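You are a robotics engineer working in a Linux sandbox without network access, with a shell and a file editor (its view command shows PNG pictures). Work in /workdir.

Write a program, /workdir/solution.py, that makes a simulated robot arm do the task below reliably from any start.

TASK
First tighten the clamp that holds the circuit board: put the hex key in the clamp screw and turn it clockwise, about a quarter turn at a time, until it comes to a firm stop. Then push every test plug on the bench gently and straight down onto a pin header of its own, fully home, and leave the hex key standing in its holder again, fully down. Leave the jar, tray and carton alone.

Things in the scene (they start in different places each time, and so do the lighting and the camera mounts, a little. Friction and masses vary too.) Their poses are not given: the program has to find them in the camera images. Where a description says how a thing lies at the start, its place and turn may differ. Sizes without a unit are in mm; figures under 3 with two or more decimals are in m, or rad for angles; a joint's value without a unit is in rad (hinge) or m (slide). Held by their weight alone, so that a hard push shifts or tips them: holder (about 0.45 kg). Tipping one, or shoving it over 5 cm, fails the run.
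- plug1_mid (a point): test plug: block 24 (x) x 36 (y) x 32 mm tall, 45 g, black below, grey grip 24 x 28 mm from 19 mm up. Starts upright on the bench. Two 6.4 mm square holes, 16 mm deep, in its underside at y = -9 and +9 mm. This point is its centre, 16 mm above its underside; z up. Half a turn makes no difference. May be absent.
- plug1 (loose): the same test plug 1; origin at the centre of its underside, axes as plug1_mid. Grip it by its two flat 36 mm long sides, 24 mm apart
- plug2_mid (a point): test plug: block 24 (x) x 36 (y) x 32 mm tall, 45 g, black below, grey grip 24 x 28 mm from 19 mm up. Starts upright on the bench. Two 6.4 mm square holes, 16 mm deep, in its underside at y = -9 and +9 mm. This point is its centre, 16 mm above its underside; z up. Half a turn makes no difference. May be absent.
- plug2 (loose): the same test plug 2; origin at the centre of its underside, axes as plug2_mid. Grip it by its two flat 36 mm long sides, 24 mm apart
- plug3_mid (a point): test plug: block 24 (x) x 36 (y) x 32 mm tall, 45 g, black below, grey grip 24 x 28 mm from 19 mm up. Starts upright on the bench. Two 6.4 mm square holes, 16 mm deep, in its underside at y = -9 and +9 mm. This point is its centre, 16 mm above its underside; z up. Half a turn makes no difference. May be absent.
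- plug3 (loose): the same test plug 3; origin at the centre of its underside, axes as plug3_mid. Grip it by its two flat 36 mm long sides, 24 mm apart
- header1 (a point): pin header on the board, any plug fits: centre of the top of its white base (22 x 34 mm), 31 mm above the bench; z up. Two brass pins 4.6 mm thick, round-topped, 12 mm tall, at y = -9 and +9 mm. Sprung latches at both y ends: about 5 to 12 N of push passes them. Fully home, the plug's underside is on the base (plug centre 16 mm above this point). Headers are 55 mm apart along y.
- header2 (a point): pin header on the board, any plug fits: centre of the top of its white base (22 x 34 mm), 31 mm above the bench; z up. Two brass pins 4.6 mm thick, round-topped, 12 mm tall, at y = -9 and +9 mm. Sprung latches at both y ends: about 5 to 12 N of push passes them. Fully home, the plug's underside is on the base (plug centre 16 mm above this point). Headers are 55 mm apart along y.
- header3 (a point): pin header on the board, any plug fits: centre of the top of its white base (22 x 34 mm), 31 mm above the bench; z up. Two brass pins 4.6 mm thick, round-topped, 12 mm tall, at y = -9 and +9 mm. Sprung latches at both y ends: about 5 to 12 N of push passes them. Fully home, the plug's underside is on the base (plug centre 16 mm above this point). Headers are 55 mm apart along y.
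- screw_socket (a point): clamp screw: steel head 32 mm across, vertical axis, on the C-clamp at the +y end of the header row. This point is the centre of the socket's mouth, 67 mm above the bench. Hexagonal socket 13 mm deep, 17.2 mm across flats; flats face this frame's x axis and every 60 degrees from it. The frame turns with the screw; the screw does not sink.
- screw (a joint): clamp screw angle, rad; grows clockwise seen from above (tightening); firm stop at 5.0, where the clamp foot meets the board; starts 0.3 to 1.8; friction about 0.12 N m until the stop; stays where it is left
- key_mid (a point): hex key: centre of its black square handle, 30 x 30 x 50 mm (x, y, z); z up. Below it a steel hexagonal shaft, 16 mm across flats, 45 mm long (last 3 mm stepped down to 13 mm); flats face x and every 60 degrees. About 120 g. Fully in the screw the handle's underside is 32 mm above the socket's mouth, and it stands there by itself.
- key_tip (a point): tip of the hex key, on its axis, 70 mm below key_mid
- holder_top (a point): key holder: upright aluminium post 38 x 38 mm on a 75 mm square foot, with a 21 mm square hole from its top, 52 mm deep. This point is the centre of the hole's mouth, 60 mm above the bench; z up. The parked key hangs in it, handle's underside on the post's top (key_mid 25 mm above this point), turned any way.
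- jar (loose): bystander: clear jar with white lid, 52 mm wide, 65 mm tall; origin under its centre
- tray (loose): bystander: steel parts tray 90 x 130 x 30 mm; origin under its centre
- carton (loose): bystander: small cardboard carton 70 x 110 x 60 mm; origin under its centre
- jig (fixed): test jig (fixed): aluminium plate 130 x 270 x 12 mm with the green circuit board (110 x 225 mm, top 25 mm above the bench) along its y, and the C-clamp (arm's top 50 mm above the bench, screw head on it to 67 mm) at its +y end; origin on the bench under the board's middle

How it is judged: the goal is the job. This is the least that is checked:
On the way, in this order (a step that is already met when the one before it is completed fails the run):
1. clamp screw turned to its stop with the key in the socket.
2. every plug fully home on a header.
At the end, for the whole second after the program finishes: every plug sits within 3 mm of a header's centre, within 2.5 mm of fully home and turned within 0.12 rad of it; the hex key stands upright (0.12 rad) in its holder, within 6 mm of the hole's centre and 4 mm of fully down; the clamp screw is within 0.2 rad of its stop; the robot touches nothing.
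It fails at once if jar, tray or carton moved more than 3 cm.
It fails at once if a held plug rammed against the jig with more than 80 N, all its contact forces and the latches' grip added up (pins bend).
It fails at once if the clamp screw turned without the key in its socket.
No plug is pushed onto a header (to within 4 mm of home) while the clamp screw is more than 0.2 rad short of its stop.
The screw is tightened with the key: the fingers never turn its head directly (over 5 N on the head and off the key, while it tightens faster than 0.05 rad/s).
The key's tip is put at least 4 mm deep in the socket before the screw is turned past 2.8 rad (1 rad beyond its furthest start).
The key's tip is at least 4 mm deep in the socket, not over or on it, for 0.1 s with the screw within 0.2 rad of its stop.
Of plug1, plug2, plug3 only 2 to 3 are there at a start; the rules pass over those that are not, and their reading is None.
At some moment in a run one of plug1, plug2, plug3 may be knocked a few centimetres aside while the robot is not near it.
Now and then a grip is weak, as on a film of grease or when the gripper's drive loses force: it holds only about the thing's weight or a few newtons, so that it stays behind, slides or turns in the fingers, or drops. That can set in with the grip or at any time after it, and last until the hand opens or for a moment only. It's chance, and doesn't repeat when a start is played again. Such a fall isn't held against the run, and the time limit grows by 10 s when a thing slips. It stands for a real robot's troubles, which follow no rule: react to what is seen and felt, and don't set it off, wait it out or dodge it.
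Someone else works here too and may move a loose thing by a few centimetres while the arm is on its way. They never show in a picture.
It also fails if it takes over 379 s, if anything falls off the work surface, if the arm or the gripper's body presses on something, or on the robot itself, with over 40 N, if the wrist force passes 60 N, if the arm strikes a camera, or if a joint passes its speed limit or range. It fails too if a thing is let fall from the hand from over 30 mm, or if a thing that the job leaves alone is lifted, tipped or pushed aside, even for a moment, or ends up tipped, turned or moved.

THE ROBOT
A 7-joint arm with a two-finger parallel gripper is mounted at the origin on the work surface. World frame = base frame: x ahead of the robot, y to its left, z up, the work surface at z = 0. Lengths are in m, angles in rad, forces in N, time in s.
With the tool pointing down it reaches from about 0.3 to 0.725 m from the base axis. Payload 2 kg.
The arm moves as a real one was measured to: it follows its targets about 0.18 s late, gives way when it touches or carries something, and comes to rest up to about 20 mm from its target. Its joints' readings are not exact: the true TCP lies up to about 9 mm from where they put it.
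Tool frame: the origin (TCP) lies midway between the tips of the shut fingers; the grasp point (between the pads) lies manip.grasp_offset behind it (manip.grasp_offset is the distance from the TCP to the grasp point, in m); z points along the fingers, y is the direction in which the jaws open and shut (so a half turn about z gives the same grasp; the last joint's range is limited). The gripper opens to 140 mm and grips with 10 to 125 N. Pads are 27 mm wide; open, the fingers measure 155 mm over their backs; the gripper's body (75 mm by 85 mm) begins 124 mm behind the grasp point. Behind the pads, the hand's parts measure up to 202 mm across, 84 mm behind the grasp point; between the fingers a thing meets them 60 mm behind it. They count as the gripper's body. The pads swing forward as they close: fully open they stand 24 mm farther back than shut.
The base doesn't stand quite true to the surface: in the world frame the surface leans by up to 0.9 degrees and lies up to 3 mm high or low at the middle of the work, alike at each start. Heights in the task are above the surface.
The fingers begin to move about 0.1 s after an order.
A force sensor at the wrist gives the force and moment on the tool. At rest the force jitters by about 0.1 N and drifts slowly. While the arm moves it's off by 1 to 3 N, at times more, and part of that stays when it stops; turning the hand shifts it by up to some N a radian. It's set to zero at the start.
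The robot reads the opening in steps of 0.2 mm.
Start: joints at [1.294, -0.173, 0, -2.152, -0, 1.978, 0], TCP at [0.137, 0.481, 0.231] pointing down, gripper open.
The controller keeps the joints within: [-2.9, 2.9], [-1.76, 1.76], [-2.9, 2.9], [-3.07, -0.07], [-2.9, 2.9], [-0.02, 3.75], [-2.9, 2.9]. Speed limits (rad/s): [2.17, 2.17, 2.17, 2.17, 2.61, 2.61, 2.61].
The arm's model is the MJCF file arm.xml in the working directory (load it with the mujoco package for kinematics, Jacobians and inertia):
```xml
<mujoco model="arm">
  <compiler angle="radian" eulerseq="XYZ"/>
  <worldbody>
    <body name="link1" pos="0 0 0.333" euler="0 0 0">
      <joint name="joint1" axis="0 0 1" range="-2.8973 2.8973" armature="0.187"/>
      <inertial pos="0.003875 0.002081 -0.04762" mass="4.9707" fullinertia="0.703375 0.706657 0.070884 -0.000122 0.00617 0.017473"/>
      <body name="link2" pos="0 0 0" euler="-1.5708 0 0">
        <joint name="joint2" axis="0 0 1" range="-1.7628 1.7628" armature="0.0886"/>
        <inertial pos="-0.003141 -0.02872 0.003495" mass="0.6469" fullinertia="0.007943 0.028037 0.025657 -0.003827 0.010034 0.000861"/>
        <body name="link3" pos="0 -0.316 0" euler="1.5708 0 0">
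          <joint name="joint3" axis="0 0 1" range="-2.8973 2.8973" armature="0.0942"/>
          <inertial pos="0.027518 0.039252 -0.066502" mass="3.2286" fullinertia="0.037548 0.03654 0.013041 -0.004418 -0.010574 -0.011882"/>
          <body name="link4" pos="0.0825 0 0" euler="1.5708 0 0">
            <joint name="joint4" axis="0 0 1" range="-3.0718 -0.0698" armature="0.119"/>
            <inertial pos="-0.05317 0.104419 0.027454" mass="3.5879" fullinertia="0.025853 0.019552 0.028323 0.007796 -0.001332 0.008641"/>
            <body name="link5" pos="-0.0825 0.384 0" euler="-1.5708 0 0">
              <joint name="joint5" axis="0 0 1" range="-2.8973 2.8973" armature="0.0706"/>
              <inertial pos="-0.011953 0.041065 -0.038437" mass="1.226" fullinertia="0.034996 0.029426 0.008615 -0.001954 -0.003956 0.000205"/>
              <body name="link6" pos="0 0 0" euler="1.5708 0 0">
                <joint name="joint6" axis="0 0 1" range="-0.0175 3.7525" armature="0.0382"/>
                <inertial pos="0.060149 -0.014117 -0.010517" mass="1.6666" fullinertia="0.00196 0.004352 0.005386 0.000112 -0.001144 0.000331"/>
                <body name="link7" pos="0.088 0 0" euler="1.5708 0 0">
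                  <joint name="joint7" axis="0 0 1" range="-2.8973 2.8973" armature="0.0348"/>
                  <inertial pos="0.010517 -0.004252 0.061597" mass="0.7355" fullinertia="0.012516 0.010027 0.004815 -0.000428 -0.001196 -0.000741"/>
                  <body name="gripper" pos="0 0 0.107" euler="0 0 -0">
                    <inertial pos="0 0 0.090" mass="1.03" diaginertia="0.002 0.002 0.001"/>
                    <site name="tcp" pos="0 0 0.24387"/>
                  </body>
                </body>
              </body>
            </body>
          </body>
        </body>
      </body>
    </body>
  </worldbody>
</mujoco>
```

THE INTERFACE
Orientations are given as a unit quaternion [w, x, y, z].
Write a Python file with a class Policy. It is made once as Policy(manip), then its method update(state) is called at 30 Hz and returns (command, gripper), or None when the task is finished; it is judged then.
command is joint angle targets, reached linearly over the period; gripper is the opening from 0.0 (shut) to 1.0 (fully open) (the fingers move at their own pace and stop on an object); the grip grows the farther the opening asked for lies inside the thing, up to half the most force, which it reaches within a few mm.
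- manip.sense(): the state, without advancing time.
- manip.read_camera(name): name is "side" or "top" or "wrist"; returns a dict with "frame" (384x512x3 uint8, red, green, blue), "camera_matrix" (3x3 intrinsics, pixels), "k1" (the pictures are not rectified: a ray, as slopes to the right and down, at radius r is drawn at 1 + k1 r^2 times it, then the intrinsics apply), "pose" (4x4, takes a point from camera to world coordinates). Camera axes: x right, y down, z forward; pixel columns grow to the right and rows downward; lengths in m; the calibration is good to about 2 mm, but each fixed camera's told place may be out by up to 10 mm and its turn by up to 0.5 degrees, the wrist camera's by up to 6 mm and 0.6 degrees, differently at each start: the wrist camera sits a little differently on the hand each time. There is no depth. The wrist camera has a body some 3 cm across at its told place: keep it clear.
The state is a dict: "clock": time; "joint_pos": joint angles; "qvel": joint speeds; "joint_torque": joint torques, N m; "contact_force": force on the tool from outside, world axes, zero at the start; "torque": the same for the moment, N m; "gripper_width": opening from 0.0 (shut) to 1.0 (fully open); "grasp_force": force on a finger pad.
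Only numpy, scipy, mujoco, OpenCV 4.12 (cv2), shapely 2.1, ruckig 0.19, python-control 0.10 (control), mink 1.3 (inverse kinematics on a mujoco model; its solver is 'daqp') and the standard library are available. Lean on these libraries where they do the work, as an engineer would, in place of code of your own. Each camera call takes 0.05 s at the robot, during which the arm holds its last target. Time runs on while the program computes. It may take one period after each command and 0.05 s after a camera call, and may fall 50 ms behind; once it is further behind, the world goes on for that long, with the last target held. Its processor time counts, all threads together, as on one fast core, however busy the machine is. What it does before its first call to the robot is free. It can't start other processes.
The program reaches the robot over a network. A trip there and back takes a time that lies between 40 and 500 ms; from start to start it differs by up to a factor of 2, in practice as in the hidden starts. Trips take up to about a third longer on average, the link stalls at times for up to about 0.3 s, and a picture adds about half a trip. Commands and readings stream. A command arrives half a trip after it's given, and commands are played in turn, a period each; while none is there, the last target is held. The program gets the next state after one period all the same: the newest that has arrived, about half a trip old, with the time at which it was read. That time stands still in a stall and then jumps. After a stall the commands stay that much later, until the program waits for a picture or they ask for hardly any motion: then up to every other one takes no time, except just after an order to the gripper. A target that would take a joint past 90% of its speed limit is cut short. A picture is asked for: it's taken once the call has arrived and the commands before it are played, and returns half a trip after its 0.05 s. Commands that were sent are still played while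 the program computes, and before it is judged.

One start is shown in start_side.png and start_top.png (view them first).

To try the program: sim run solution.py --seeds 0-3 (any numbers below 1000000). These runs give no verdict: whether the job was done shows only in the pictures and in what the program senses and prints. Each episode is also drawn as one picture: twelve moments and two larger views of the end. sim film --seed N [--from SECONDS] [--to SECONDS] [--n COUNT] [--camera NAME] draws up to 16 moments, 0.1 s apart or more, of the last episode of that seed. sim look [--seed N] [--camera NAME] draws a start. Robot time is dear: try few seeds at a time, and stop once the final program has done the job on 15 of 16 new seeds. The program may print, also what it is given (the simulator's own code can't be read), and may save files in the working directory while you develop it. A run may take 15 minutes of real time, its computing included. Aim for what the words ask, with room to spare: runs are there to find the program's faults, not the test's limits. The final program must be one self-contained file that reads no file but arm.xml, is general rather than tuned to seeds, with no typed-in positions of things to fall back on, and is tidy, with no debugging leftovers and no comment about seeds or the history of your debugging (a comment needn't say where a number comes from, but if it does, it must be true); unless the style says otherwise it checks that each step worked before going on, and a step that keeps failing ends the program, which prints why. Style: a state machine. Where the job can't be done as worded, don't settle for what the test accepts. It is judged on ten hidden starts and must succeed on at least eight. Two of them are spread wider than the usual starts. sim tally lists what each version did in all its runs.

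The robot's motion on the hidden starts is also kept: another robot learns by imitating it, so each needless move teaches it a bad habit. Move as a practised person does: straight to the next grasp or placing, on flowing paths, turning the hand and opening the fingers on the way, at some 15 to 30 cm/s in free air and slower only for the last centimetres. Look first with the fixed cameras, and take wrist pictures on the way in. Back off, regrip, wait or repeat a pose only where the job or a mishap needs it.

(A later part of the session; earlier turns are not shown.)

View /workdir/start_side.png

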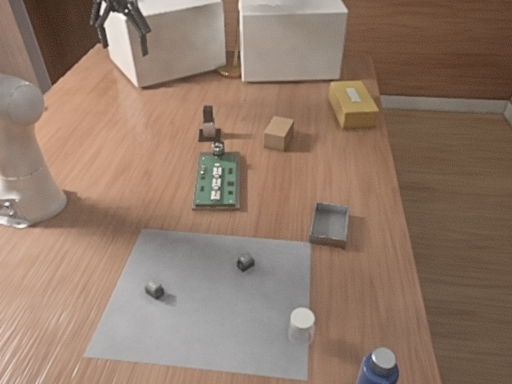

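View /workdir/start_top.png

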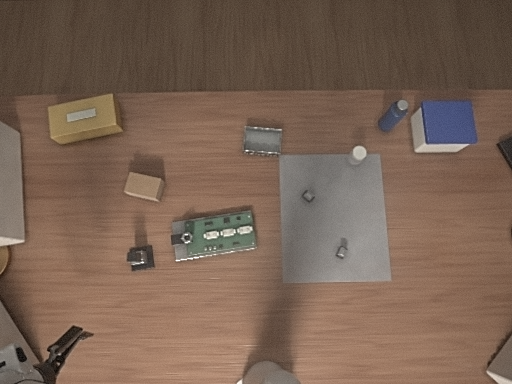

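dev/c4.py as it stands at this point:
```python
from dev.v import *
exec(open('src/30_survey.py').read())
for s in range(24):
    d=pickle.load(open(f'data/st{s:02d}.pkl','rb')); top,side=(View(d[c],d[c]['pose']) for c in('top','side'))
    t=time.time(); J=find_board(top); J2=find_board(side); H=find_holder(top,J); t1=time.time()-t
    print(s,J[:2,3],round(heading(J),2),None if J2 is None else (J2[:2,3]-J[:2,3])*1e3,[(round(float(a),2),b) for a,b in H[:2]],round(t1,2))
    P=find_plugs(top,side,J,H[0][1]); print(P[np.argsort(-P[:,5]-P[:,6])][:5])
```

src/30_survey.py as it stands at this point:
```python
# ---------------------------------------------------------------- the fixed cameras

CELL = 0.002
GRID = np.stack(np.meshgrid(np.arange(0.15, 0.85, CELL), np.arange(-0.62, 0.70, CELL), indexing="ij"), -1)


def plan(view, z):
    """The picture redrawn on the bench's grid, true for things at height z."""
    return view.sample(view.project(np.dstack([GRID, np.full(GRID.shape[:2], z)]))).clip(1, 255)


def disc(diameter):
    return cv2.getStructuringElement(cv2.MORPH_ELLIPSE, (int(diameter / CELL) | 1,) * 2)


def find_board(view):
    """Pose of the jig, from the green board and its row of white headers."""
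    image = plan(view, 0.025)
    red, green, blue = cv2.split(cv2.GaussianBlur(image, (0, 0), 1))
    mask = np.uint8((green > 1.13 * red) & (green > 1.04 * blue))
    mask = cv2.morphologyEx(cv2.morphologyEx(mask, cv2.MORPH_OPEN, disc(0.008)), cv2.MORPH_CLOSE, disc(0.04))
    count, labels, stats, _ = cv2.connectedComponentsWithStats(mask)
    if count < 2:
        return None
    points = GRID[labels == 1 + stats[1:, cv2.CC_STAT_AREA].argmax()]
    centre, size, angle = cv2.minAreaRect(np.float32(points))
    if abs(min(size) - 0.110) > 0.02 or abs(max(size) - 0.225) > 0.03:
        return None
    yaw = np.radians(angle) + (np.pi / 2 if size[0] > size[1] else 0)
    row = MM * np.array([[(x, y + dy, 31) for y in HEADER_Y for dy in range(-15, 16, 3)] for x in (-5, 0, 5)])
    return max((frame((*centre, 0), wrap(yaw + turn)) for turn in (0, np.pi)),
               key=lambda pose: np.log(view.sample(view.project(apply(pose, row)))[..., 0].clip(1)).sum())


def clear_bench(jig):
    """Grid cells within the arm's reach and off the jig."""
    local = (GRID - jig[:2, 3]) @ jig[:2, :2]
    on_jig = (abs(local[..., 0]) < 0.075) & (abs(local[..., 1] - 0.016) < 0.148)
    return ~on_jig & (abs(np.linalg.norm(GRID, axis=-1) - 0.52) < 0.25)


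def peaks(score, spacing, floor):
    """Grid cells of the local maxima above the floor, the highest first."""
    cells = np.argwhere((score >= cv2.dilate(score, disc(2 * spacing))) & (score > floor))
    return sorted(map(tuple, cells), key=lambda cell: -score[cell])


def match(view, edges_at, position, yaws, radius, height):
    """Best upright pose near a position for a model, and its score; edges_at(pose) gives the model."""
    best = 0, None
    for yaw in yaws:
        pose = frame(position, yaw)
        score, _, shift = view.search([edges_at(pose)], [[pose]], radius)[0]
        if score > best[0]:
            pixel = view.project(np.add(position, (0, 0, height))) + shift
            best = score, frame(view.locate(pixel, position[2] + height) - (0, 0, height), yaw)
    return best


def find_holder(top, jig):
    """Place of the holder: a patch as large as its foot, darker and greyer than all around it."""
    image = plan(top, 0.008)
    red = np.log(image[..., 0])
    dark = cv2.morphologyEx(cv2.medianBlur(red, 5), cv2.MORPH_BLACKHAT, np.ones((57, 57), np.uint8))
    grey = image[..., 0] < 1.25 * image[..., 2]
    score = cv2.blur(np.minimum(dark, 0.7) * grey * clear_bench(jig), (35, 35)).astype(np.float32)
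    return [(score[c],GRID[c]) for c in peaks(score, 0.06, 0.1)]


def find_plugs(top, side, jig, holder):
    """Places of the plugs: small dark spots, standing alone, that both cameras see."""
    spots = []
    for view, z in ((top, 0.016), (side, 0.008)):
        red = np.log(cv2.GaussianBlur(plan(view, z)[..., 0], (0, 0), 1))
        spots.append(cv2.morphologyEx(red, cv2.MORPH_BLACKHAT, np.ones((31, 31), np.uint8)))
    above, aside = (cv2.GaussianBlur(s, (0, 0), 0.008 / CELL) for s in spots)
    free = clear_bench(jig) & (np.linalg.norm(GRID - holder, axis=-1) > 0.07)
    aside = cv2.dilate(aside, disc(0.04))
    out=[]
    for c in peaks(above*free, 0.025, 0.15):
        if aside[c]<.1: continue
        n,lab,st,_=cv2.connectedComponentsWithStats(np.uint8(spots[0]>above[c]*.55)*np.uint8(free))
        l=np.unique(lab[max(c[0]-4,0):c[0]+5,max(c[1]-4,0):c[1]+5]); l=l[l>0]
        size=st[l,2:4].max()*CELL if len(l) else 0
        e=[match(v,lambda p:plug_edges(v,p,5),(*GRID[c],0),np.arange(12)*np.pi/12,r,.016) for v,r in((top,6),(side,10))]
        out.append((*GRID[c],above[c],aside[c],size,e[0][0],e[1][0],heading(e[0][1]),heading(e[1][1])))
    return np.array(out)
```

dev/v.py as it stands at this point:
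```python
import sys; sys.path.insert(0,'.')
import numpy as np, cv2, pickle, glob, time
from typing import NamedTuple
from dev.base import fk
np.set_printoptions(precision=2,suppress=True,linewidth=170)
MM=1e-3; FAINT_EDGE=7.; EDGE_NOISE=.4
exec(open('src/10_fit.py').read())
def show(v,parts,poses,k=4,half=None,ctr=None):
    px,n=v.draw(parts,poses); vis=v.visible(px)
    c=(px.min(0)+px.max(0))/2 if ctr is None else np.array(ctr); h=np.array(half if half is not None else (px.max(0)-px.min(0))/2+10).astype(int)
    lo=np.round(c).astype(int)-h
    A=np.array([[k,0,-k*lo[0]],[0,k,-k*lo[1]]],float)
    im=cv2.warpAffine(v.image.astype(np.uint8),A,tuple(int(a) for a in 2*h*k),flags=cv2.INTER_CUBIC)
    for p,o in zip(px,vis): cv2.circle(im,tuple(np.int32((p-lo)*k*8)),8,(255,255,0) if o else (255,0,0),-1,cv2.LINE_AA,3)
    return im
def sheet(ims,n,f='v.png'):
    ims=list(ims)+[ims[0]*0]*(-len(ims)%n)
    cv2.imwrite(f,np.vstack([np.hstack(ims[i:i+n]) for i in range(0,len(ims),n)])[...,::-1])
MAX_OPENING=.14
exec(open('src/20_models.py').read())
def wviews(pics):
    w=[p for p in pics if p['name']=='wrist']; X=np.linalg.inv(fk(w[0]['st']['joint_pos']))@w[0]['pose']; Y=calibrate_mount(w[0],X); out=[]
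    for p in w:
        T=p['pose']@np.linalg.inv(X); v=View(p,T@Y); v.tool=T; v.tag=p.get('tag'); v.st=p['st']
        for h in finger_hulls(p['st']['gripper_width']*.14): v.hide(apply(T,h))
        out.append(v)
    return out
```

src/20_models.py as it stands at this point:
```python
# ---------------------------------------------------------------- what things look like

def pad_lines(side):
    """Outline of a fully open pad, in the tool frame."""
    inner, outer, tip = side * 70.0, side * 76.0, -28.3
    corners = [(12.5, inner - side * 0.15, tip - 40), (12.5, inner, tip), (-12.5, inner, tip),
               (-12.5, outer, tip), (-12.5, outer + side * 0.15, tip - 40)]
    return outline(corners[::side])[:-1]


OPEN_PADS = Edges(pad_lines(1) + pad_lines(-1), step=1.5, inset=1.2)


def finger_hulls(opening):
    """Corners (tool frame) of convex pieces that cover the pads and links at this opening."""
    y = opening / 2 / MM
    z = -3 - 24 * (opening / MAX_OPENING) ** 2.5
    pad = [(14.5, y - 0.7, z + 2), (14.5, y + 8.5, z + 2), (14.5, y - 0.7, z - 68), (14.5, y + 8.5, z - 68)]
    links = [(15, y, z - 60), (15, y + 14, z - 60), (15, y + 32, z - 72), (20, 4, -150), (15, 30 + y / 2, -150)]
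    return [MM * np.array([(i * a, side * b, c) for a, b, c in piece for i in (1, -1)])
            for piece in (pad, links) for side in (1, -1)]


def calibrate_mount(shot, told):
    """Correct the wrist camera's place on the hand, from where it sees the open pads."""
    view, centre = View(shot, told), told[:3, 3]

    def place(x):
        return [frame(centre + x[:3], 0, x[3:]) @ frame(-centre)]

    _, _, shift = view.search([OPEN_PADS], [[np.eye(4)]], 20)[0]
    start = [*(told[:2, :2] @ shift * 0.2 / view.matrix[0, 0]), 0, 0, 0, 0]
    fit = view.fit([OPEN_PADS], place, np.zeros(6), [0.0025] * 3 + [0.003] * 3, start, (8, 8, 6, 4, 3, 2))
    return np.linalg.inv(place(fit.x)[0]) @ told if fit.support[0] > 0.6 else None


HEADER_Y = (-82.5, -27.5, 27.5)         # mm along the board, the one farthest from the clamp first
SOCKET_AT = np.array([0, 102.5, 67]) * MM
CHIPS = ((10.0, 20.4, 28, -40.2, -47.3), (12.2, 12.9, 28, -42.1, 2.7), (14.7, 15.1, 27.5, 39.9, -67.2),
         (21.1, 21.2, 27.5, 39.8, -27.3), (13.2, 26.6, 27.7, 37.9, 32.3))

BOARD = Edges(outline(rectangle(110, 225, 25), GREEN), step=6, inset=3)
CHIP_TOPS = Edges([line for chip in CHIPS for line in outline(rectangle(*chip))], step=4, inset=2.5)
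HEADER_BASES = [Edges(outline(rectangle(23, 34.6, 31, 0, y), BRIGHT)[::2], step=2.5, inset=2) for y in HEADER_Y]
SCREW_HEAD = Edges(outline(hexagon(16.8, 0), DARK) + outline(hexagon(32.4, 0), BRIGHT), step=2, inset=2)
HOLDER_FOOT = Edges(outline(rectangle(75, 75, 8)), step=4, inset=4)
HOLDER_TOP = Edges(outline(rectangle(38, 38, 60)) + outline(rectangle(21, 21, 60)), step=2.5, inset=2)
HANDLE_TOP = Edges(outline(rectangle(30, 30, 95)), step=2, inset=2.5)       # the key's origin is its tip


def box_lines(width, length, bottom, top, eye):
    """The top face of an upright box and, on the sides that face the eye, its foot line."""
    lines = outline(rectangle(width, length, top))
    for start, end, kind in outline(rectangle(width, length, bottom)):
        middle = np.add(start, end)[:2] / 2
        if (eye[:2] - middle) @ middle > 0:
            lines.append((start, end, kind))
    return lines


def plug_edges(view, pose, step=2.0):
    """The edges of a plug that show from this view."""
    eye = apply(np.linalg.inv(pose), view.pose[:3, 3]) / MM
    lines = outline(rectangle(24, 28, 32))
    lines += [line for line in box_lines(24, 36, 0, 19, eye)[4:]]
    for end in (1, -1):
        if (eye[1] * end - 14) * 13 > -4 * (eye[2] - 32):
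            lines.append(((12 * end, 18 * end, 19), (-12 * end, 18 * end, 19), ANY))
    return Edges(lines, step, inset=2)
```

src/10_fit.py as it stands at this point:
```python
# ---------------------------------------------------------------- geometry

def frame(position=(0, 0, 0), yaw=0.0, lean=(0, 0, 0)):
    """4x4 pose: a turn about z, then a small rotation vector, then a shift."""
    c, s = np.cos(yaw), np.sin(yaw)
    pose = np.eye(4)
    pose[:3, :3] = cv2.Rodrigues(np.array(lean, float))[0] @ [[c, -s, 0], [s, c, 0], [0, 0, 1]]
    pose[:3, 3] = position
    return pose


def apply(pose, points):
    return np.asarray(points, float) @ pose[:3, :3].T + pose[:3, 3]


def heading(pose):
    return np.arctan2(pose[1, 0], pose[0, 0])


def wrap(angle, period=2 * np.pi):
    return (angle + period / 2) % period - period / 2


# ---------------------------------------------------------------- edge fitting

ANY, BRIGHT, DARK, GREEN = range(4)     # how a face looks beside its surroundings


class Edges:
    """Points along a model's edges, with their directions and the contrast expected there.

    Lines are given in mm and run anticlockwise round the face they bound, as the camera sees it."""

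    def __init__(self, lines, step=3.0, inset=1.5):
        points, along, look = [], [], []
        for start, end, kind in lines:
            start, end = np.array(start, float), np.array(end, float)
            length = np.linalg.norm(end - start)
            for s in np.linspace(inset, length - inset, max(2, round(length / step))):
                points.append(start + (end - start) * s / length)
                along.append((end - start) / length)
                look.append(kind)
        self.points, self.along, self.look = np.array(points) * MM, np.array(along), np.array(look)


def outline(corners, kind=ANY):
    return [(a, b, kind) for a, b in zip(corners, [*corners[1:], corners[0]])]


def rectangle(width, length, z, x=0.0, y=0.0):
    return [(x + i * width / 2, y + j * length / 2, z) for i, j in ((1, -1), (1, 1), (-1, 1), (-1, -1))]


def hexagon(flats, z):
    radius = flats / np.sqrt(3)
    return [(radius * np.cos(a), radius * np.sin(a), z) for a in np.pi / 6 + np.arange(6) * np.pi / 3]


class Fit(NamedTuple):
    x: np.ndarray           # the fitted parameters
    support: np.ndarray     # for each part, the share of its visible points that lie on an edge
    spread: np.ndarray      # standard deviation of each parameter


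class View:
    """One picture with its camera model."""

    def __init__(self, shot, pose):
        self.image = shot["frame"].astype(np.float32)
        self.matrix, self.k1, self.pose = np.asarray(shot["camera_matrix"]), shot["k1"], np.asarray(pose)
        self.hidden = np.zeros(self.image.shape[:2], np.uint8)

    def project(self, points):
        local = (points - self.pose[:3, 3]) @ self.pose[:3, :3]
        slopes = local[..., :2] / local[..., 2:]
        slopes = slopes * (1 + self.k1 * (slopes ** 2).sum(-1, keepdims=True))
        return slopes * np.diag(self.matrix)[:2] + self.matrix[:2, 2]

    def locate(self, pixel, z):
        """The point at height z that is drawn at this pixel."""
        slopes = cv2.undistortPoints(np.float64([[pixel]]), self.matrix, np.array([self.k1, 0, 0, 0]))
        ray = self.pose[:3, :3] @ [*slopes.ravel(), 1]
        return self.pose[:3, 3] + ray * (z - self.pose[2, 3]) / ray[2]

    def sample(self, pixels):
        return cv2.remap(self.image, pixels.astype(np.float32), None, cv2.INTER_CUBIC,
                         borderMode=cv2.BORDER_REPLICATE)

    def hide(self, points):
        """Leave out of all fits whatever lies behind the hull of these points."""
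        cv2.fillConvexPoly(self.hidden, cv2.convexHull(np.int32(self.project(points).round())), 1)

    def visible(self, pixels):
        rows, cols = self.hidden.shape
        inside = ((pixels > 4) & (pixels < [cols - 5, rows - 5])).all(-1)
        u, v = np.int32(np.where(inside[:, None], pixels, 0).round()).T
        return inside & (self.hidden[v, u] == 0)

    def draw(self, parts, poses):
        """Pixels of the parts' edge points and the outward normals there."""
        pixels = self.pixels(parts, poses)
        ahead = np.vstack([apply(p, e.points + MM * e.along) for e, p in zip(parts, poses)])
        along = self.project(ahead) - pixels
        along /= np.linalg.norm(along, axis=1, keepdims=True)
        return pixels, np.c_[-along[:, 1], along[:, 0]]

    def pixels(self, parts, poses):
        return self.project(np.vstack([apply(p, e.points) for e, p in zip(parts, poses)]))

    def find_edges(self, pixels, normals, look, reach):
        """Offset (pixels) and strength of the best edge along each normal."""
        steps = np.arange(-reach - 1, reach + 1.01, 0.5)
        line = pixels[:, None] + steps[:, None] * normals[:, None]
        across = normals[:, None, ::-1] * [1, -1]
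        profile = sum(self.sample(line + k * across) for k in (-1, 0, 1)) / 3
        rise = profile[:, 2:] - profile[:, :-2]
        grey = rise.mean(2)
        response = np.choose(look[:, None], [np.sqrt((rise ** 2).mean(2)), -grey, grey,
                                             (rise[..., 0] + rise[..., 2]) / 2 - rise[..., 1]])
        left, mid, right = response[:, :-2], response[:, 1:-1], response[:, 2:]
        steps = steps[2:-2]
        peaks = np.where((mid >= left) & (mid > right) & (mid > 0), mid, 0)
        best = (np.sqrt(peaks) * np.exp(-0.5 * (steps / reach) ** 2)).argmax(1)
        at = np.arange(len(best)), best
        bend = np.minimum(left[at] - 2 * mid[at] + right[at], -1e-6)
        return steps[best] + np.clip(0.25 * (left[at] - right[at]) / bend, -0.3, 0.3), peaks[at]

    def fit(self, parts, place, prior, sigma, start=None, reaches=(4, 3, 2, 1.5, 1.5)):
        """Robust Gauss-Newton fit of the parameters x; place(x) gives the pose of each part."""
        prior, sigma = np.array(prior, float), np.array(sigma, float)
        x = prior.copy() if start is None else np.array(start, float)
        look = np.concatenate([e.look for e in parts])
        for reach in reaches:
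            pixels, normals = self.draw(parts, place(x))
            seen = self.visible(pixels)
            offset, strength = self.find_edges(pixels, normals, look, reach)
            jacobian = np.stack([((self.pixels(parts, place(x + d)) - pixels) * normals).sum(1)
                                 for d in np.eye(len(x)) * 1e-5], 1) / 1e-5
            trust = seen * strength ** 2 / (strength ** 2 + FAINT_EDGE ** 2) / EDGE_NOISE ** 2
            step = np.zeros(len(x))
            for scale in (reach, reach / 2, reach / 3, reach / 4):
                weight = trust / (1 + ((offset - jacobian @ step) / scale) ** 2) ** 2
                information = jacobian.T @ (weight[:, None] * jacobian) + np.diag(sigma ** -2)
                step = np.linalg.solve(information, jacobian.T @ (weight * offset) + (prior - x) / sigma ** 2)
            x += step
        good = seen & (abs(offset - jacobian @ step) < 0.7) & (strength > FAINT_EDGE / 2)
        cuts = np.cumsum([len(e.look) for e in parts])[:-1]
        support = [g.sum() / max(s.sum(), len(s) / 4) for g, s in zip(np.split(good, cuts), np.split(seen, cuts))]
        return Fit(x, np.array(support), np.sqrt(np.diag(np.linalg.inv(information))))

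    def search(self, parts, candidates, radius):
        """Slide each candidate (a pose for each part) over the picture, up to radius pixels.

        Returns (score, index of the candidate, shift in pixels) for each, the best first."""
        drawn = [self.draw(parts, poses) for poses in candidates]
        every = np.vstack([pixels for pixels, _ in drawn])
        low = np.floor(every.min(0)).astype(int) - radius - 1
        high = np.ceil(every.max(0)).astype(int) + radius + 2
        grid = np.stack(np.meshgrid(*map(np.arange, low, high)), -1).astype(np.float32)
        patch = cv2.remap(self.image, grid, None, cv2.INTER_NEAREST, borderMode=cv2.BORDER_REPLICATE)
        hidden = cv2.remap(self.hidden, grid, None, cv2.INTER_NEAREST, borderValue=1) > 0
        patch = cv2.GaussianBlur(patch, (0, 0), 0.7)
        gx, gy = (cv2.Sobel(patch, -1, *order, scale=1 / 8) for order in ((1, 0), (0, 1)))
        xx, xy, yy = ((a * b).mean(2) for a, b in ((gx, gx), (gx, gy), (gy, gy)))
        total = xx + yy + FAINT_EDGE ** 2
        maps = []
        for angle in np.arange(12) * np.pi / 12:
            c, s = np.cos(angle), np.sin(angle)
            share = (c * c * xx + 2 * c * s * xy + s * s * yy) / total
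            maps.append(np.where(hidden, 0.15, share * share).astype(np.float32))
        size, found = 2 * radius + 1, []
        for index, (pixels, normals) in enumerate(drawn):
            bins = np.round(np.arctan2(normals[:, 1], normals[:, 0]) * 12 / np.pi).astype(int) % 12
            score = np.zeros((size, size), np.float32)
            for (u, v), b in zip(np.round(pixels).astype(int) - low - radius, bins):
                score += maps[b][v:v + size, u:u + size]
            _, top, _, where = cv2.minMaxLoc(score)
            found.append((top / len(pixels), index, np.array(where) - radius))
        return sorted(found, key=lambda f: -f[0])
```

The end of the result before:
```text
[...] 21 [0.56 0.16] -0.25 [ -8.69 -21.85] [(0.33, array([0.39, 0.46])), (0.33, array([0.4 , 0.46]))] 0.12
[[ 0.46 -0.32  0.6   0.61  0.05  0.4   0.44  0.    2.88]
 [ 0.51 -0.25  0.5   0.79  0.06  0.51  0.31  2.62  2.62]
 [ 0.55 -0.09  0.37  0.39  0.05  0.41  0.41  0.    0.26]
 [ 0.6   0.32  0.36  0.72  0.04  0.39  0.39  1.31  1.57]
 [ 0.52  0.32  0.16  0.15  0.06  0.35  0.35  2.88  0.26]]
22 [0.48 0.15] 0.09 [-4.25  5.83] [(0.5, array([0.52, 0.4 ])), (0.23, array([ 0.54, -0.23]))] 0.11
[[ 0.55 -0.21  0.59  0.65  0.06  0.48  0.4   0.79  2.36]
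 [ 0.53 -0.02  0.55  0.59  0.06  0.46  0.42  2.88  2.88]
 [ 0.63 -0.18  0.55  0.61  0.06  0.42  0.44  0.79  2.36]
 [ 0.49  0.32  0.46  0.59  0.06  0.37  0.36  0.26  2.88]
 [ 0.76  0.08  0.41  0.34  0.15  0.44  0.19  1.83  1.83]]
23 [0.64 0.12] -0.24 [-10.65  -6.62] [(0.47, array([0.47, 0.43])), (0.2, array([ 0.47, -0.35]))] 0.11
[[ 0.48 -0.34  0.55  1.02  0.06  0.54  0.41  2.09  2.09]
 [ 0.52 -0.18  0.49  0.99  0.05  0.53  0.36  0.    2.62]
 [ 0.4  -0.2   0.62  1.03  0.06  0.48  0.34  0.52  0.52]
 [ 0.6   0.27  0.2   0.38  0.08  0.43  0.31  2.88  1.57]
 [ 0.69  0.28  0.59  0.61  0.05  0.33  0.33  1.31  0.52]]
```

```bash
cd /workdir; python - <<'E'
s=open('src/30_survey.py').read()
a=s.index('def clear_bench')
s=s[:a]+'''def covered(pose, width, length, ahead=0.0):
    """Grid cells under a rectangle."""
    local = (GRID - pose[:2, 3]) @ pose[:2, :2]
    return (abs(local[..., 0]) < width / 2) & (abs(local[..., 1] - ahead) < length / 2)


def clear_bench(jig):
    """Grid cells within the arm's reach and off the jig."""
    return (abs(np.linalg.norm(GRID, axis=-1) - 0.51) < 0.25) & ~covered(jig, 0.146, 0.31, 0.03)


def darkness(image, size):
    """How much darker (log ratio) each cell is than its surroundings, for things under this size."""
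    red = np.log(cv2.GaussianBlur(image[..., 0], (0, 0), 1))
    return cv2.morphologyEx(red, cv2.MORPH_BLACKHAT, np.ones((int(size / CELL) | 1,) * 2, np.uint8))


def colourless(image):
    """Cells that are grey or black, unlike wood, cardboard and the shadows on them."""
    red, _, blue = cv2.split(cv2.GaussianBlur(image, (0, 0), 1.5))
    return red < 1.28 * blue


def match(view, edges_at, position, yaws, radius, height):
    """Score and pose of the best upright match near a position; edges_at(pose) gives the model."""
    poses = [frame(position, yaw) for yaw in yaws]
    score, index, shift = view.search([([edges_at(pose)], [pose]) for pose in poses], radius)[0]
    pixel = view.project(np.add(position, (0, 0, height))) + shift
    return score, frame(view.locate(pixel, position[2] + height) - (0, 0, height), yaws[index])


def find_holder(top, jig):
    """Pose of the holder: a dark, colourless patch as large as its foot."""
    image = plan(top, 0.008)
    patch = np.minimum(darkness(image, 0.115), 0.5) * colourless(image) * clear_bench(jig)
    score = cv2.blur(np.float32(patch), (35, 35))
    found = []
    for _ in range(3):
        cell = np.unravel_index(score.argmax(), score.shape)
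        outline_score, pose = match(top, lambda _: HOLDER_FOOT, (*GRID[cell], 0), QUARTER_TURN, 6, 0.008)
        found.append((score[cell] * outline_score, pose))
        score[np.linalg.norm(GRID - GRID[cell], axis=-1) < 0.07] = 0
    print([round(float(f[0]),2) for f in found]) #DBG
    best, pose = max(found, key=lambda f: f[0])
    return pose if best > 0.06 else None


def find_tray(top, jig):
    """Pose of the tray, the largest group of dark walls off the jig, or None if it isn't seen."""
    image = plan(top, 0.03)
    walls = np.minimum(darkness(image, 0.04), 0.3) * colourless(image) * ~covered(jig, 0.16, 0.33, 0.03)
    score = cv2.blur(np.float32(walls), (61, 61))
    found = []
    for _ in range(4):
        cell = np.unravel_index(score.argmax(), score.shape)
        found.append(match(top, lambda _: TRAY_RIM, (*GRID[cell], 0), np.arange(24) * np.pi / 24, 16, 0.03))
        score[np.linalg.norm(GRID - GRID[cell], axis=-1) < 0.1] = 0
    print([round(float(f[0]),2) for f in found]) #DBG
    best, pose = max(found, key=lambda f: f[0])
    return pose if best > 0.4 else None


def find_plugs(top, side, free):
    """Rough poses of the plugs on the free cells: small dark spots that both cameras see, the clearest first."""
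    image = plan(top, 0.016)
    above = cv2.GaussianBlur(darkness(image, 0.06) * colourless(image), (0, 0), 0.009 / CELL)
    aside = cv2.GaussianBlur(darkness(plan(side, 0.008), 0.06), (0, 0), 0.004 / CELL)
    score = np.sqrt(above * cv2.GaussianBlur(cv2.dilate(aside, disc(0.03)), (0, 0), 3)) * free
    plugs = []
    for _ in range(5):
        cell = np.unravel_index(score.argmax(), score.shape)
        e=[match(v,lambda p:plug_edges(v,p,4),(*GRID[cell],0),HALF_TURN,r,.016) for v,r in((top,6),(side,10))]
        plugs.append((*GRID[cell],score[cell],above[cell],e[0][0],e[1][0],heading(e[0][1]),heading(e[1][1])))
        score[np.linalg.norm(GRID - GRID[cell], axis=-1) < 0.05] = 0
    return np.array(plugs)
'''
open('src/30_survey.py','w').write(s)
s=open('src/20_models.py').read()
s=s.replace("HANDLE_TOP =","TRAY_RIM = Edges(outline(rectangle(90, 130, 30)), step=10, inset=6)\nHANDLE_TOP =").replace("def box_lines","QUARTER_TURN, HALF_TURN = np.arange(9) * np.pi / 18, np.arange(18) * np.pi / 18\n\n\ndef box_lines")
open('src/20_models.py','w').write(s)
s=open('src/10_fit.py').read()
s=s.replace("def search(self, parts, candidates, radius)","def search(self, candidates, radius)").replace("(a pose for each part)","(parts and their poses)").replace("self.draw(parts, poses) for poses in candidates","self.draw(*candidate) for candidate in candidates")
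open('src/10_fit.py','w').write(s)
E
sed -i 's/view.search(\[OPEN_PADS\], \[\[np.eye(4)\]\], 20)/view.search([([OPEN_PADS], [np.eye(4)])], 20)/' src/20_models.py
cat > dev/c4.py <<'E'
from dev.v import *
exec(open('src/30_survey.py').read())
ims=[]
for s in range(24):
    d=pickle.load(open(f'data/st{s:02d}.pkl','rb')); top,side=(View(d[c],d[c]['pose']) for c in('top','side'))
    t=time.time(); J=find_board(top); H=find_holder(top,J); T=find_tray(top,J); free=clear_bench(J)&~covered(H,.14,.14)
    if T is not None: free&=~covered(T,.125,.165)
    P=find_plugs(top,side,free); print(s,round(time.time()-t,2),P[:,2],P[:,3],(P[:,4]+P[:,5]))
    im=(plan(top,.016)*np.where(free,1,.6)[...,None]).astype(np.uint8)
    for p in P:
        c=(int((p[1]+.62)/CELL),int((p[0]-.15)/CELL)); cv2.circle(im,c,16,(255,255,0),1); cv2.putText(im,f'{p[2]:.2f}',(c[0]+16,c[1]),0,.6,(0,0,255),2)
    ims.append(cv2.resize(im,None,fx=.75,fy=.75,interpolation=cv2.INTER_AREA))
sheet(ims,4)
E
python -m dev.c4
```

View /workdir/v.png

```text
[0.2, 0.05, 0.03]
[0.49, 0.3, 0.36, 0.43]
0 0.37 [0.8  0.7  0.35 0.31 0.29] [0.51 0.39 0.28 0.2  0.09] [0.92 1.03 0.49 0.64 0.75]
[0.14, 0.07, 0.01]
[0.48, 0.22, 0.28, 0.28]
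1 0.36 [0.82 0.8  0.7  0.35 0.18] [0.51 0.4  0.43 0.13 0.04] [0.72 0.98 0.75 0.85 0.66]
[0.25, 0.03, 0.03]
[0.44, 0.29, 0.17, 0.16]
2 0.34 [0.81 0.8  0.2  0.19 0.17] [0.41 0.44 0.15 0.12 0.07] [0.82 0.97 0.56 0.59 0.61]
[0.21, 0.03, 0.01]
[0.22, 0.27, 0.15, 0.45]
3 0.32 [0.59 0.36 0.34 0.32 0.25] [0.32 0.23 0.2  0.07 0.16] [0.72 0.41 0.53 0.89 0.59]
[0.21, 0.04, 0.04]
[0.37, 0.19, 0.31, 0.45]
4 0.33 [0.57 0.52 0.5  0.34 0.31] [0.38 0.37 0.29 0.27 0.24] [0.75 0.87 0.84 0.5  0.36]
[0.26, 0.02, 0.02]
[0.38, 0.26, 0.08, 0.12]
5 0.34 [0.67 0.64 0.26 0.22 0.17] [0.34 0.3  0.12 0.12 0.06] [0.81 0.85 0.56 0.6  0.52]
[0.16, 0.04, 0.04]
[0.52, 0.22, 0.4, 0.26]
6 0.35 [0.75 0.71 0.29 0.17 0.14] [0.55 0.42 0.16 0.13 0.1 ] [0.86 1.04 0.57 0.5  0.43]
[0.25, 0.06, 0.02]
[0.37, 0.3, 0.44, 0.39]
7 0.33 [0.84 0.55 0.38 0.29 0.21] [0.54 0.27 0.31 0.19 0.13] [0.93 0.88 0.63 0.48 0.76]
[0.21, 0.05, 0.04]
[0.61, 0.17, 0.43, 0.26]
8 0.32 [0.62 0.6  0.23 0.2  0.19] [0.45 0.41 0.09 0.07 0.14] [0.91 0.91 0.65 0.63 0.64]
[0.25, 0.02, 0.05]
[0.32, 0.22, 0.4, 0.17]
9 0.31 [0.54 0.53 0.52 0.51 0.39] [0.34 0.4  0.34 0.39 0.27] [0.9  0.97 1.   0.66 0.46]
[0.18, 0.05, 0.06]
[0.26, 0.26, 0.18, 0.43]
10 0.32 [0.53 0.41 0.41 0.35 0.34] [0.36 0.31 0.28 0.3  0.25] [0.85 0.78 0.77 0.39 0.32]
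[0.2, 0.03, 0.04]
[0.32, 0.45, 0.44, 0.18]
11 0.32 [0.51 0.48 0.2  0.2  0.15] [0.43 0.26 0.07 0.07 0.07] [0.81 0.8  0.68 0.62 0.59]
[0.21, 0.03, 0.02]
[0.53, 0.31, 0.1, 0.21]
12 0.34 [0.74 0.73 0.65 0.31 0.25] [0.49 0.35 0.25 0.09 0.11] [0.8  1.01 0.9  0.55 0.55]
[0.1, 0.02, 0.02]
[0.17, 0.43, 0.56, 0.08]
13 0.34 [0.62 0.6  0.56 0.26 0.24] [0.28 0.29 0.22 0.08 0.06] [0.84 0.78 0.85 0.68 0.59]
[0.21, 0.02, 0.02]
[0.53, 0.2, 0.18, 0.43]
14 0.33 [0.67 0.55 0.28 0.24 0.16] [0.33 0.25 0.08 0.06 0.03] [1.04 0.82 0.73 0.59 0.56]
[0.12, 0.03, 0.02]
[0.15, 0.17, 0.11, 0.13]
15 0.33 [0.75 0.62 0.34 0.33 0.22] [0.3  0.23 0.17 0.15 0.14] [0.84 0.86 0.65 0.6  0.93]
[0.2, 0.04, 0.02]
[0.52, 0.26, 0.22, 0.25]
16 0.32 [0.61 0.59 0.33 0.29 0.19] [0.29 0.25 0.28 0.1  0.06] [0.87 0.71 0.72 0.58 0.75]
[0.16, 0.06, 0.04]
[0.46, 0.41, 0.21, 0.33]
17 0.36 [0.73 0.68 0.23 0.19 0.17] [0.46 0.45 0.27 0.08 0.05] [1.04 0.93 0.62 0.72 0.56]
[0.23, 0.02, 0.02]
[0.26, 0.42, 0.27, 0.15]
18 0.34 [0.74 0.65 0.3  0.25 0.25] [0.45 0.33 0.1  0.08 0.11] [0.74 1.01 0.64 0.63 0.49]
[0.19, 0.03, 0.01]
[0.46, 0.43, 0.21, 0.27]
19 0.33 [0.72 0.51 0.25 0.2  0.2 ] [0.43 0.22 0.11 0.14 0.06] [0.94 0.78 0.66 0.51 0.62]
[0.18, 0.04, 0.02]
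[0.39, 0.43, 0.23, 0.33]
20 0.33 [0.8  0.71 0.3  0.25 0.22] [0.4  0.35 0.2  0.1  0.07] [0.99 0.92 0.41 0.5  0.78]
[0.16, 0.04, 0.04]
[0.33, 0.24, 0.28, 0.16]
21 0.32 [0.64 0.61 0.47 0.33 0.22] [0.39 0.5  0.18 0.24 0.05] [0.96 0.92 0.83 0.49 0.55]
[0.14, 0.03, 0.03]
[0.59, 0.27, 0.2, 0.4]
22 0.35 [0.65 0.62 0.36 0.19 0.16] [0.55 0.52 0.18 0.11 0.06] [0.93 0.89 0.91 0.57 0.59]
[0.18, 0.03, 0.03]
[0.48, 0.26, 0.42, 0.25]
23 0.3 [0.82 0.79 0.7  0.28 0.27] [0.52 0.48 0.43 0.08 0.08] [1.04 1.07 0.98 0.85 0.9 ]
```

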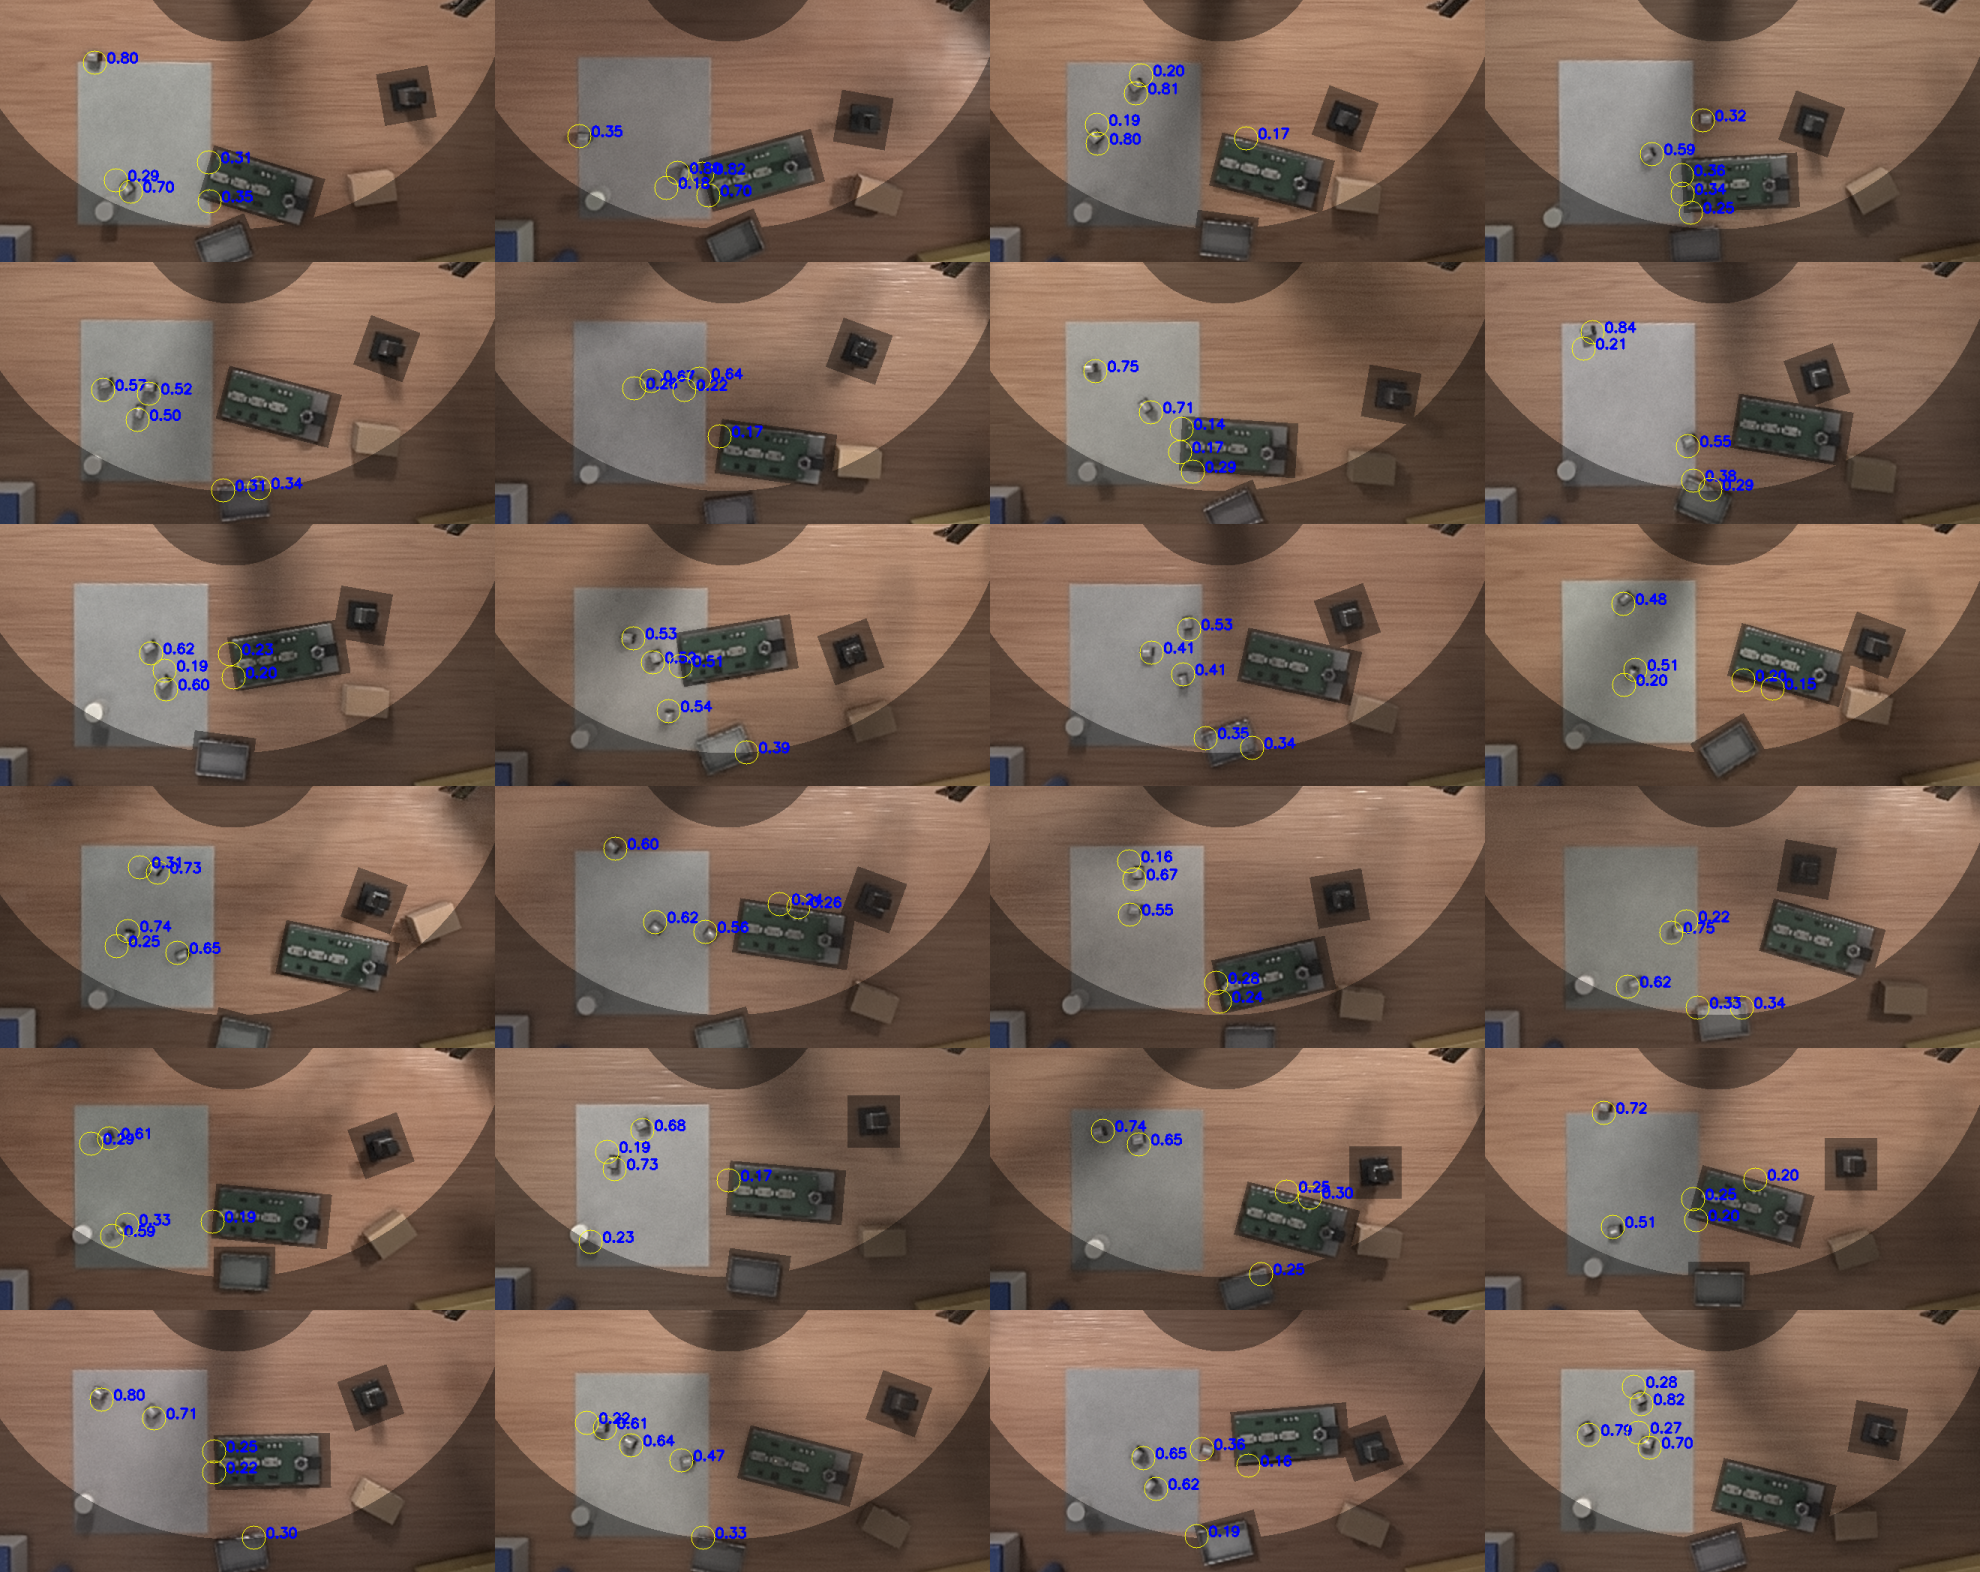

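```bash
cd /workdir; python - <<'E'
s=open('src/30_survey.py').read()
a=s.index('def find_tray')
s=s[:a]+'''def spottiness(image, size):
    """Strength of round spots of about this radius; lines and steps give none."""
    smooth = cv2.GaussianBlur(image, (0, 0), size / CELL)
    xx, yy, xy = (cv2.Sobel(smooth, -1, *order, scale=0.25) for order in ((2, 0), (0, 2), (1, 1)))
    return np.maximum(-(xx + yy) / 2 - np.hypot((xx - yy) / 2, xy), 0) * 4 * (size / CELL) ** 2


def find_plugs(top, side, free):
    """Rough poses of the plugs on the free cells: small dark spots that both cameras see, the clearest first."""
    image = plan(top, 0.016)
    greyer = darkness(image[..., :1] / image[..., 2:], 0.06)
    above = spottiness((darkness(image, 0.06) + greyer) * free, 0.014)
    aside = spottiness(darkness(plan(side, 0.008), 0.06), 0.012)
    grey = cv2.dilate(np.uint8(colourless(image)), disc(0.03))
    score = np.sqrt(above * cv2.GaussianBlur(cv2.dilate(aside, disc(0.04)), (0, 0), 3)) * free * grey
    plugs = []
    for _ in range(5):
        cell = np.unravel_index(score.argmax(), score.shape)
        e=[match(v,lambda p:plug_edges(v,p,4),(*GRID[cell],0),HALF_TURN,r,.016) for v,r in((top,6),(side,10))]
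        plugs.append((*GRID[cell],score[cell],above[cell],e[0][0],e[1][0],heading(e[0][1]),heading(e[1][1])))
        score[np.linalg.norm(GRID - GRID[cell], axis=-1) < 0.05] = 0
    return np.array(plugs)
'''
s=s.replace("~covered(jig, 0.146, 0.31, 0.03)","~covered(jig, 0.16, 0.33, 0.03)").replace("    print([round(float(f[0]),2) for f in found]) #DBG\n","")
open('src/30_survey.py','w').write(s)
E
sed -i '/TRAY_RIM/d' src/20_models.py
sed -i 's/T=find_tray(top,J); //; /if T is not None/d' dev/c4.py; python -m dev.c4
```

```text
0 0.32 [0.98 0.53 0.36 0.11 0.07] [0.74 0.3  0.26 1.96 0.02] [0.98 0.9  0.57 0.82 0.47]
1 0.29 [0.64 0.57 0.46 0.25 0.23] [0.27 0.23 0.44 0.16 0.08] [0.92 0.68 0.96 0.85 0.72]
2 0.29 [0.81 0.66 0.23 0.19 0.15] [0.42 0.37 0.13 0.07 2.17] [0.8  0.97 0.57 0.54 0.79]
3 0.3 [0.66 0.58 0.17 0.05 0.05] [0.36 0.27 0.07 2.87 0.05] [0.71 0.88 0.4  0.84 0.39]
4 0.32 [0.51 0.41 0.33 0.31 0.18] [0.31 0.22 0.14 0.28 0.13] [0.71 0.75 0.85 0.53 0.38]
5 0.27 [0.8  0.59 0.07 0.06 0.06] [0.43 0.25 0.04 0.07 0.06] [0.83 0.86 0.61 0.29 0.34]
6 0.28 [0.64 0.61 0.15 0.1  0.07] [0.55 0.44 1.63 0.1  0.02] [0.87 1.03 0.69 0.54 0.47]
7 0.29 [0.71 0.61 0.23 0.14 0.11] [0.41 0.32 0.24 0.05 1.37] [0.94 0.92 0.64 0.46 0.82]
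8 0.29 [0.58 0.58 0.25 0.21 0.13] [0.38 0.36 0.13 0.21 2.42] [0.75 0.86 0.54 0.63 0.78]
9 0.27 [0.52 0.51 0.47 0.43 0.34] [0.37 0.38 0.38 0.43 0.36] [1.02 0.88 0.96 0.47 0.54]
10 0.27 [0.47 0.44 0.36 0.34 0.34] [0.43 0.5  0.32 0.24 0.34] [0.86 0.34 0.76 0.78 0.31]
11 0.28 [0.5  0.46 0.44 0.28 0.21] [0.57 0.29 0.41 0.49 0.32] [0.58 0.79 0.8  0.66 0.56]
12 0.26 [0.71 0.69 0.63 0.16 0.12] [0.51 0.36 0.38 0.14 0.06] [0.81 0.95 0.85 0.68 0.7 ]
13 0.32 [0.75 0.6  0.49 0.18 0.07] [0.49 0.29 0.21 0.09 0.02] [0.86 0.87 0.82 0.66 0.5 ]
14 0.3 [0.63 0.48 0.1  0.06 0.05] [0.31 0.16 0.02 0.06 0.03] [1.07 0.83 0.45 0.23 0.51]
15 0.29 [0.71 0.58 0.32 0.31 0.19] [0.32 0.31 0.21 0.2  0.04] [0.81 0.81 0.63 0.6  0.71]
16 0.28 [0.59 0.54 0.47 0.21 0.2 ] [0.36 0.2  0.36 0.24 0.27] [0.87 0.68 0.57 0.56 0.73]
17 0.29 [0.78 0.7  0.4  0.31 0.1 ] [0.5  0.47 0.28 0.28 0.14] [0.93 1.04 0.5  0.6  0.66]
18 0.29 [0.73 0.57 0.27 0.07 0.06] [0.37 0.22 0.25 0.08 0.01] [0.77 0.97 0.47 0.49 0.51]
19 0.27 [0.9  0.59 0.22 0.18 0.06] [0.62 0.39 0.14 0.1  0.02] [0.97 0.8  0.56 0.45 0.57]
20 0.27 [0.71 0.68 0.25 0.23 0.08] [0.33 0.36 0.21 2.9  0.04] [0.97 0.88 0.42 0.85 0.47]
21 0.3 [0.57 0.53 0.36 0.15 0.07] [0.33 0.37 0.2  0.12 0.02] [0.83 0.9  0.78 0.52 0.43]
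22 0.3 [0.54 0.52 0.5  0.33 0.25] [0.49 0.59 0.51 0.28 0.24] [0.91 0.9  0.89 0.64 0.54]
23 0.29 [0.78 0.69 0.68 0.35 0.07] [0.66 0.5  0.47 0.31 0.08] [0.91 0.96 0.96 0.48 0.47]
```

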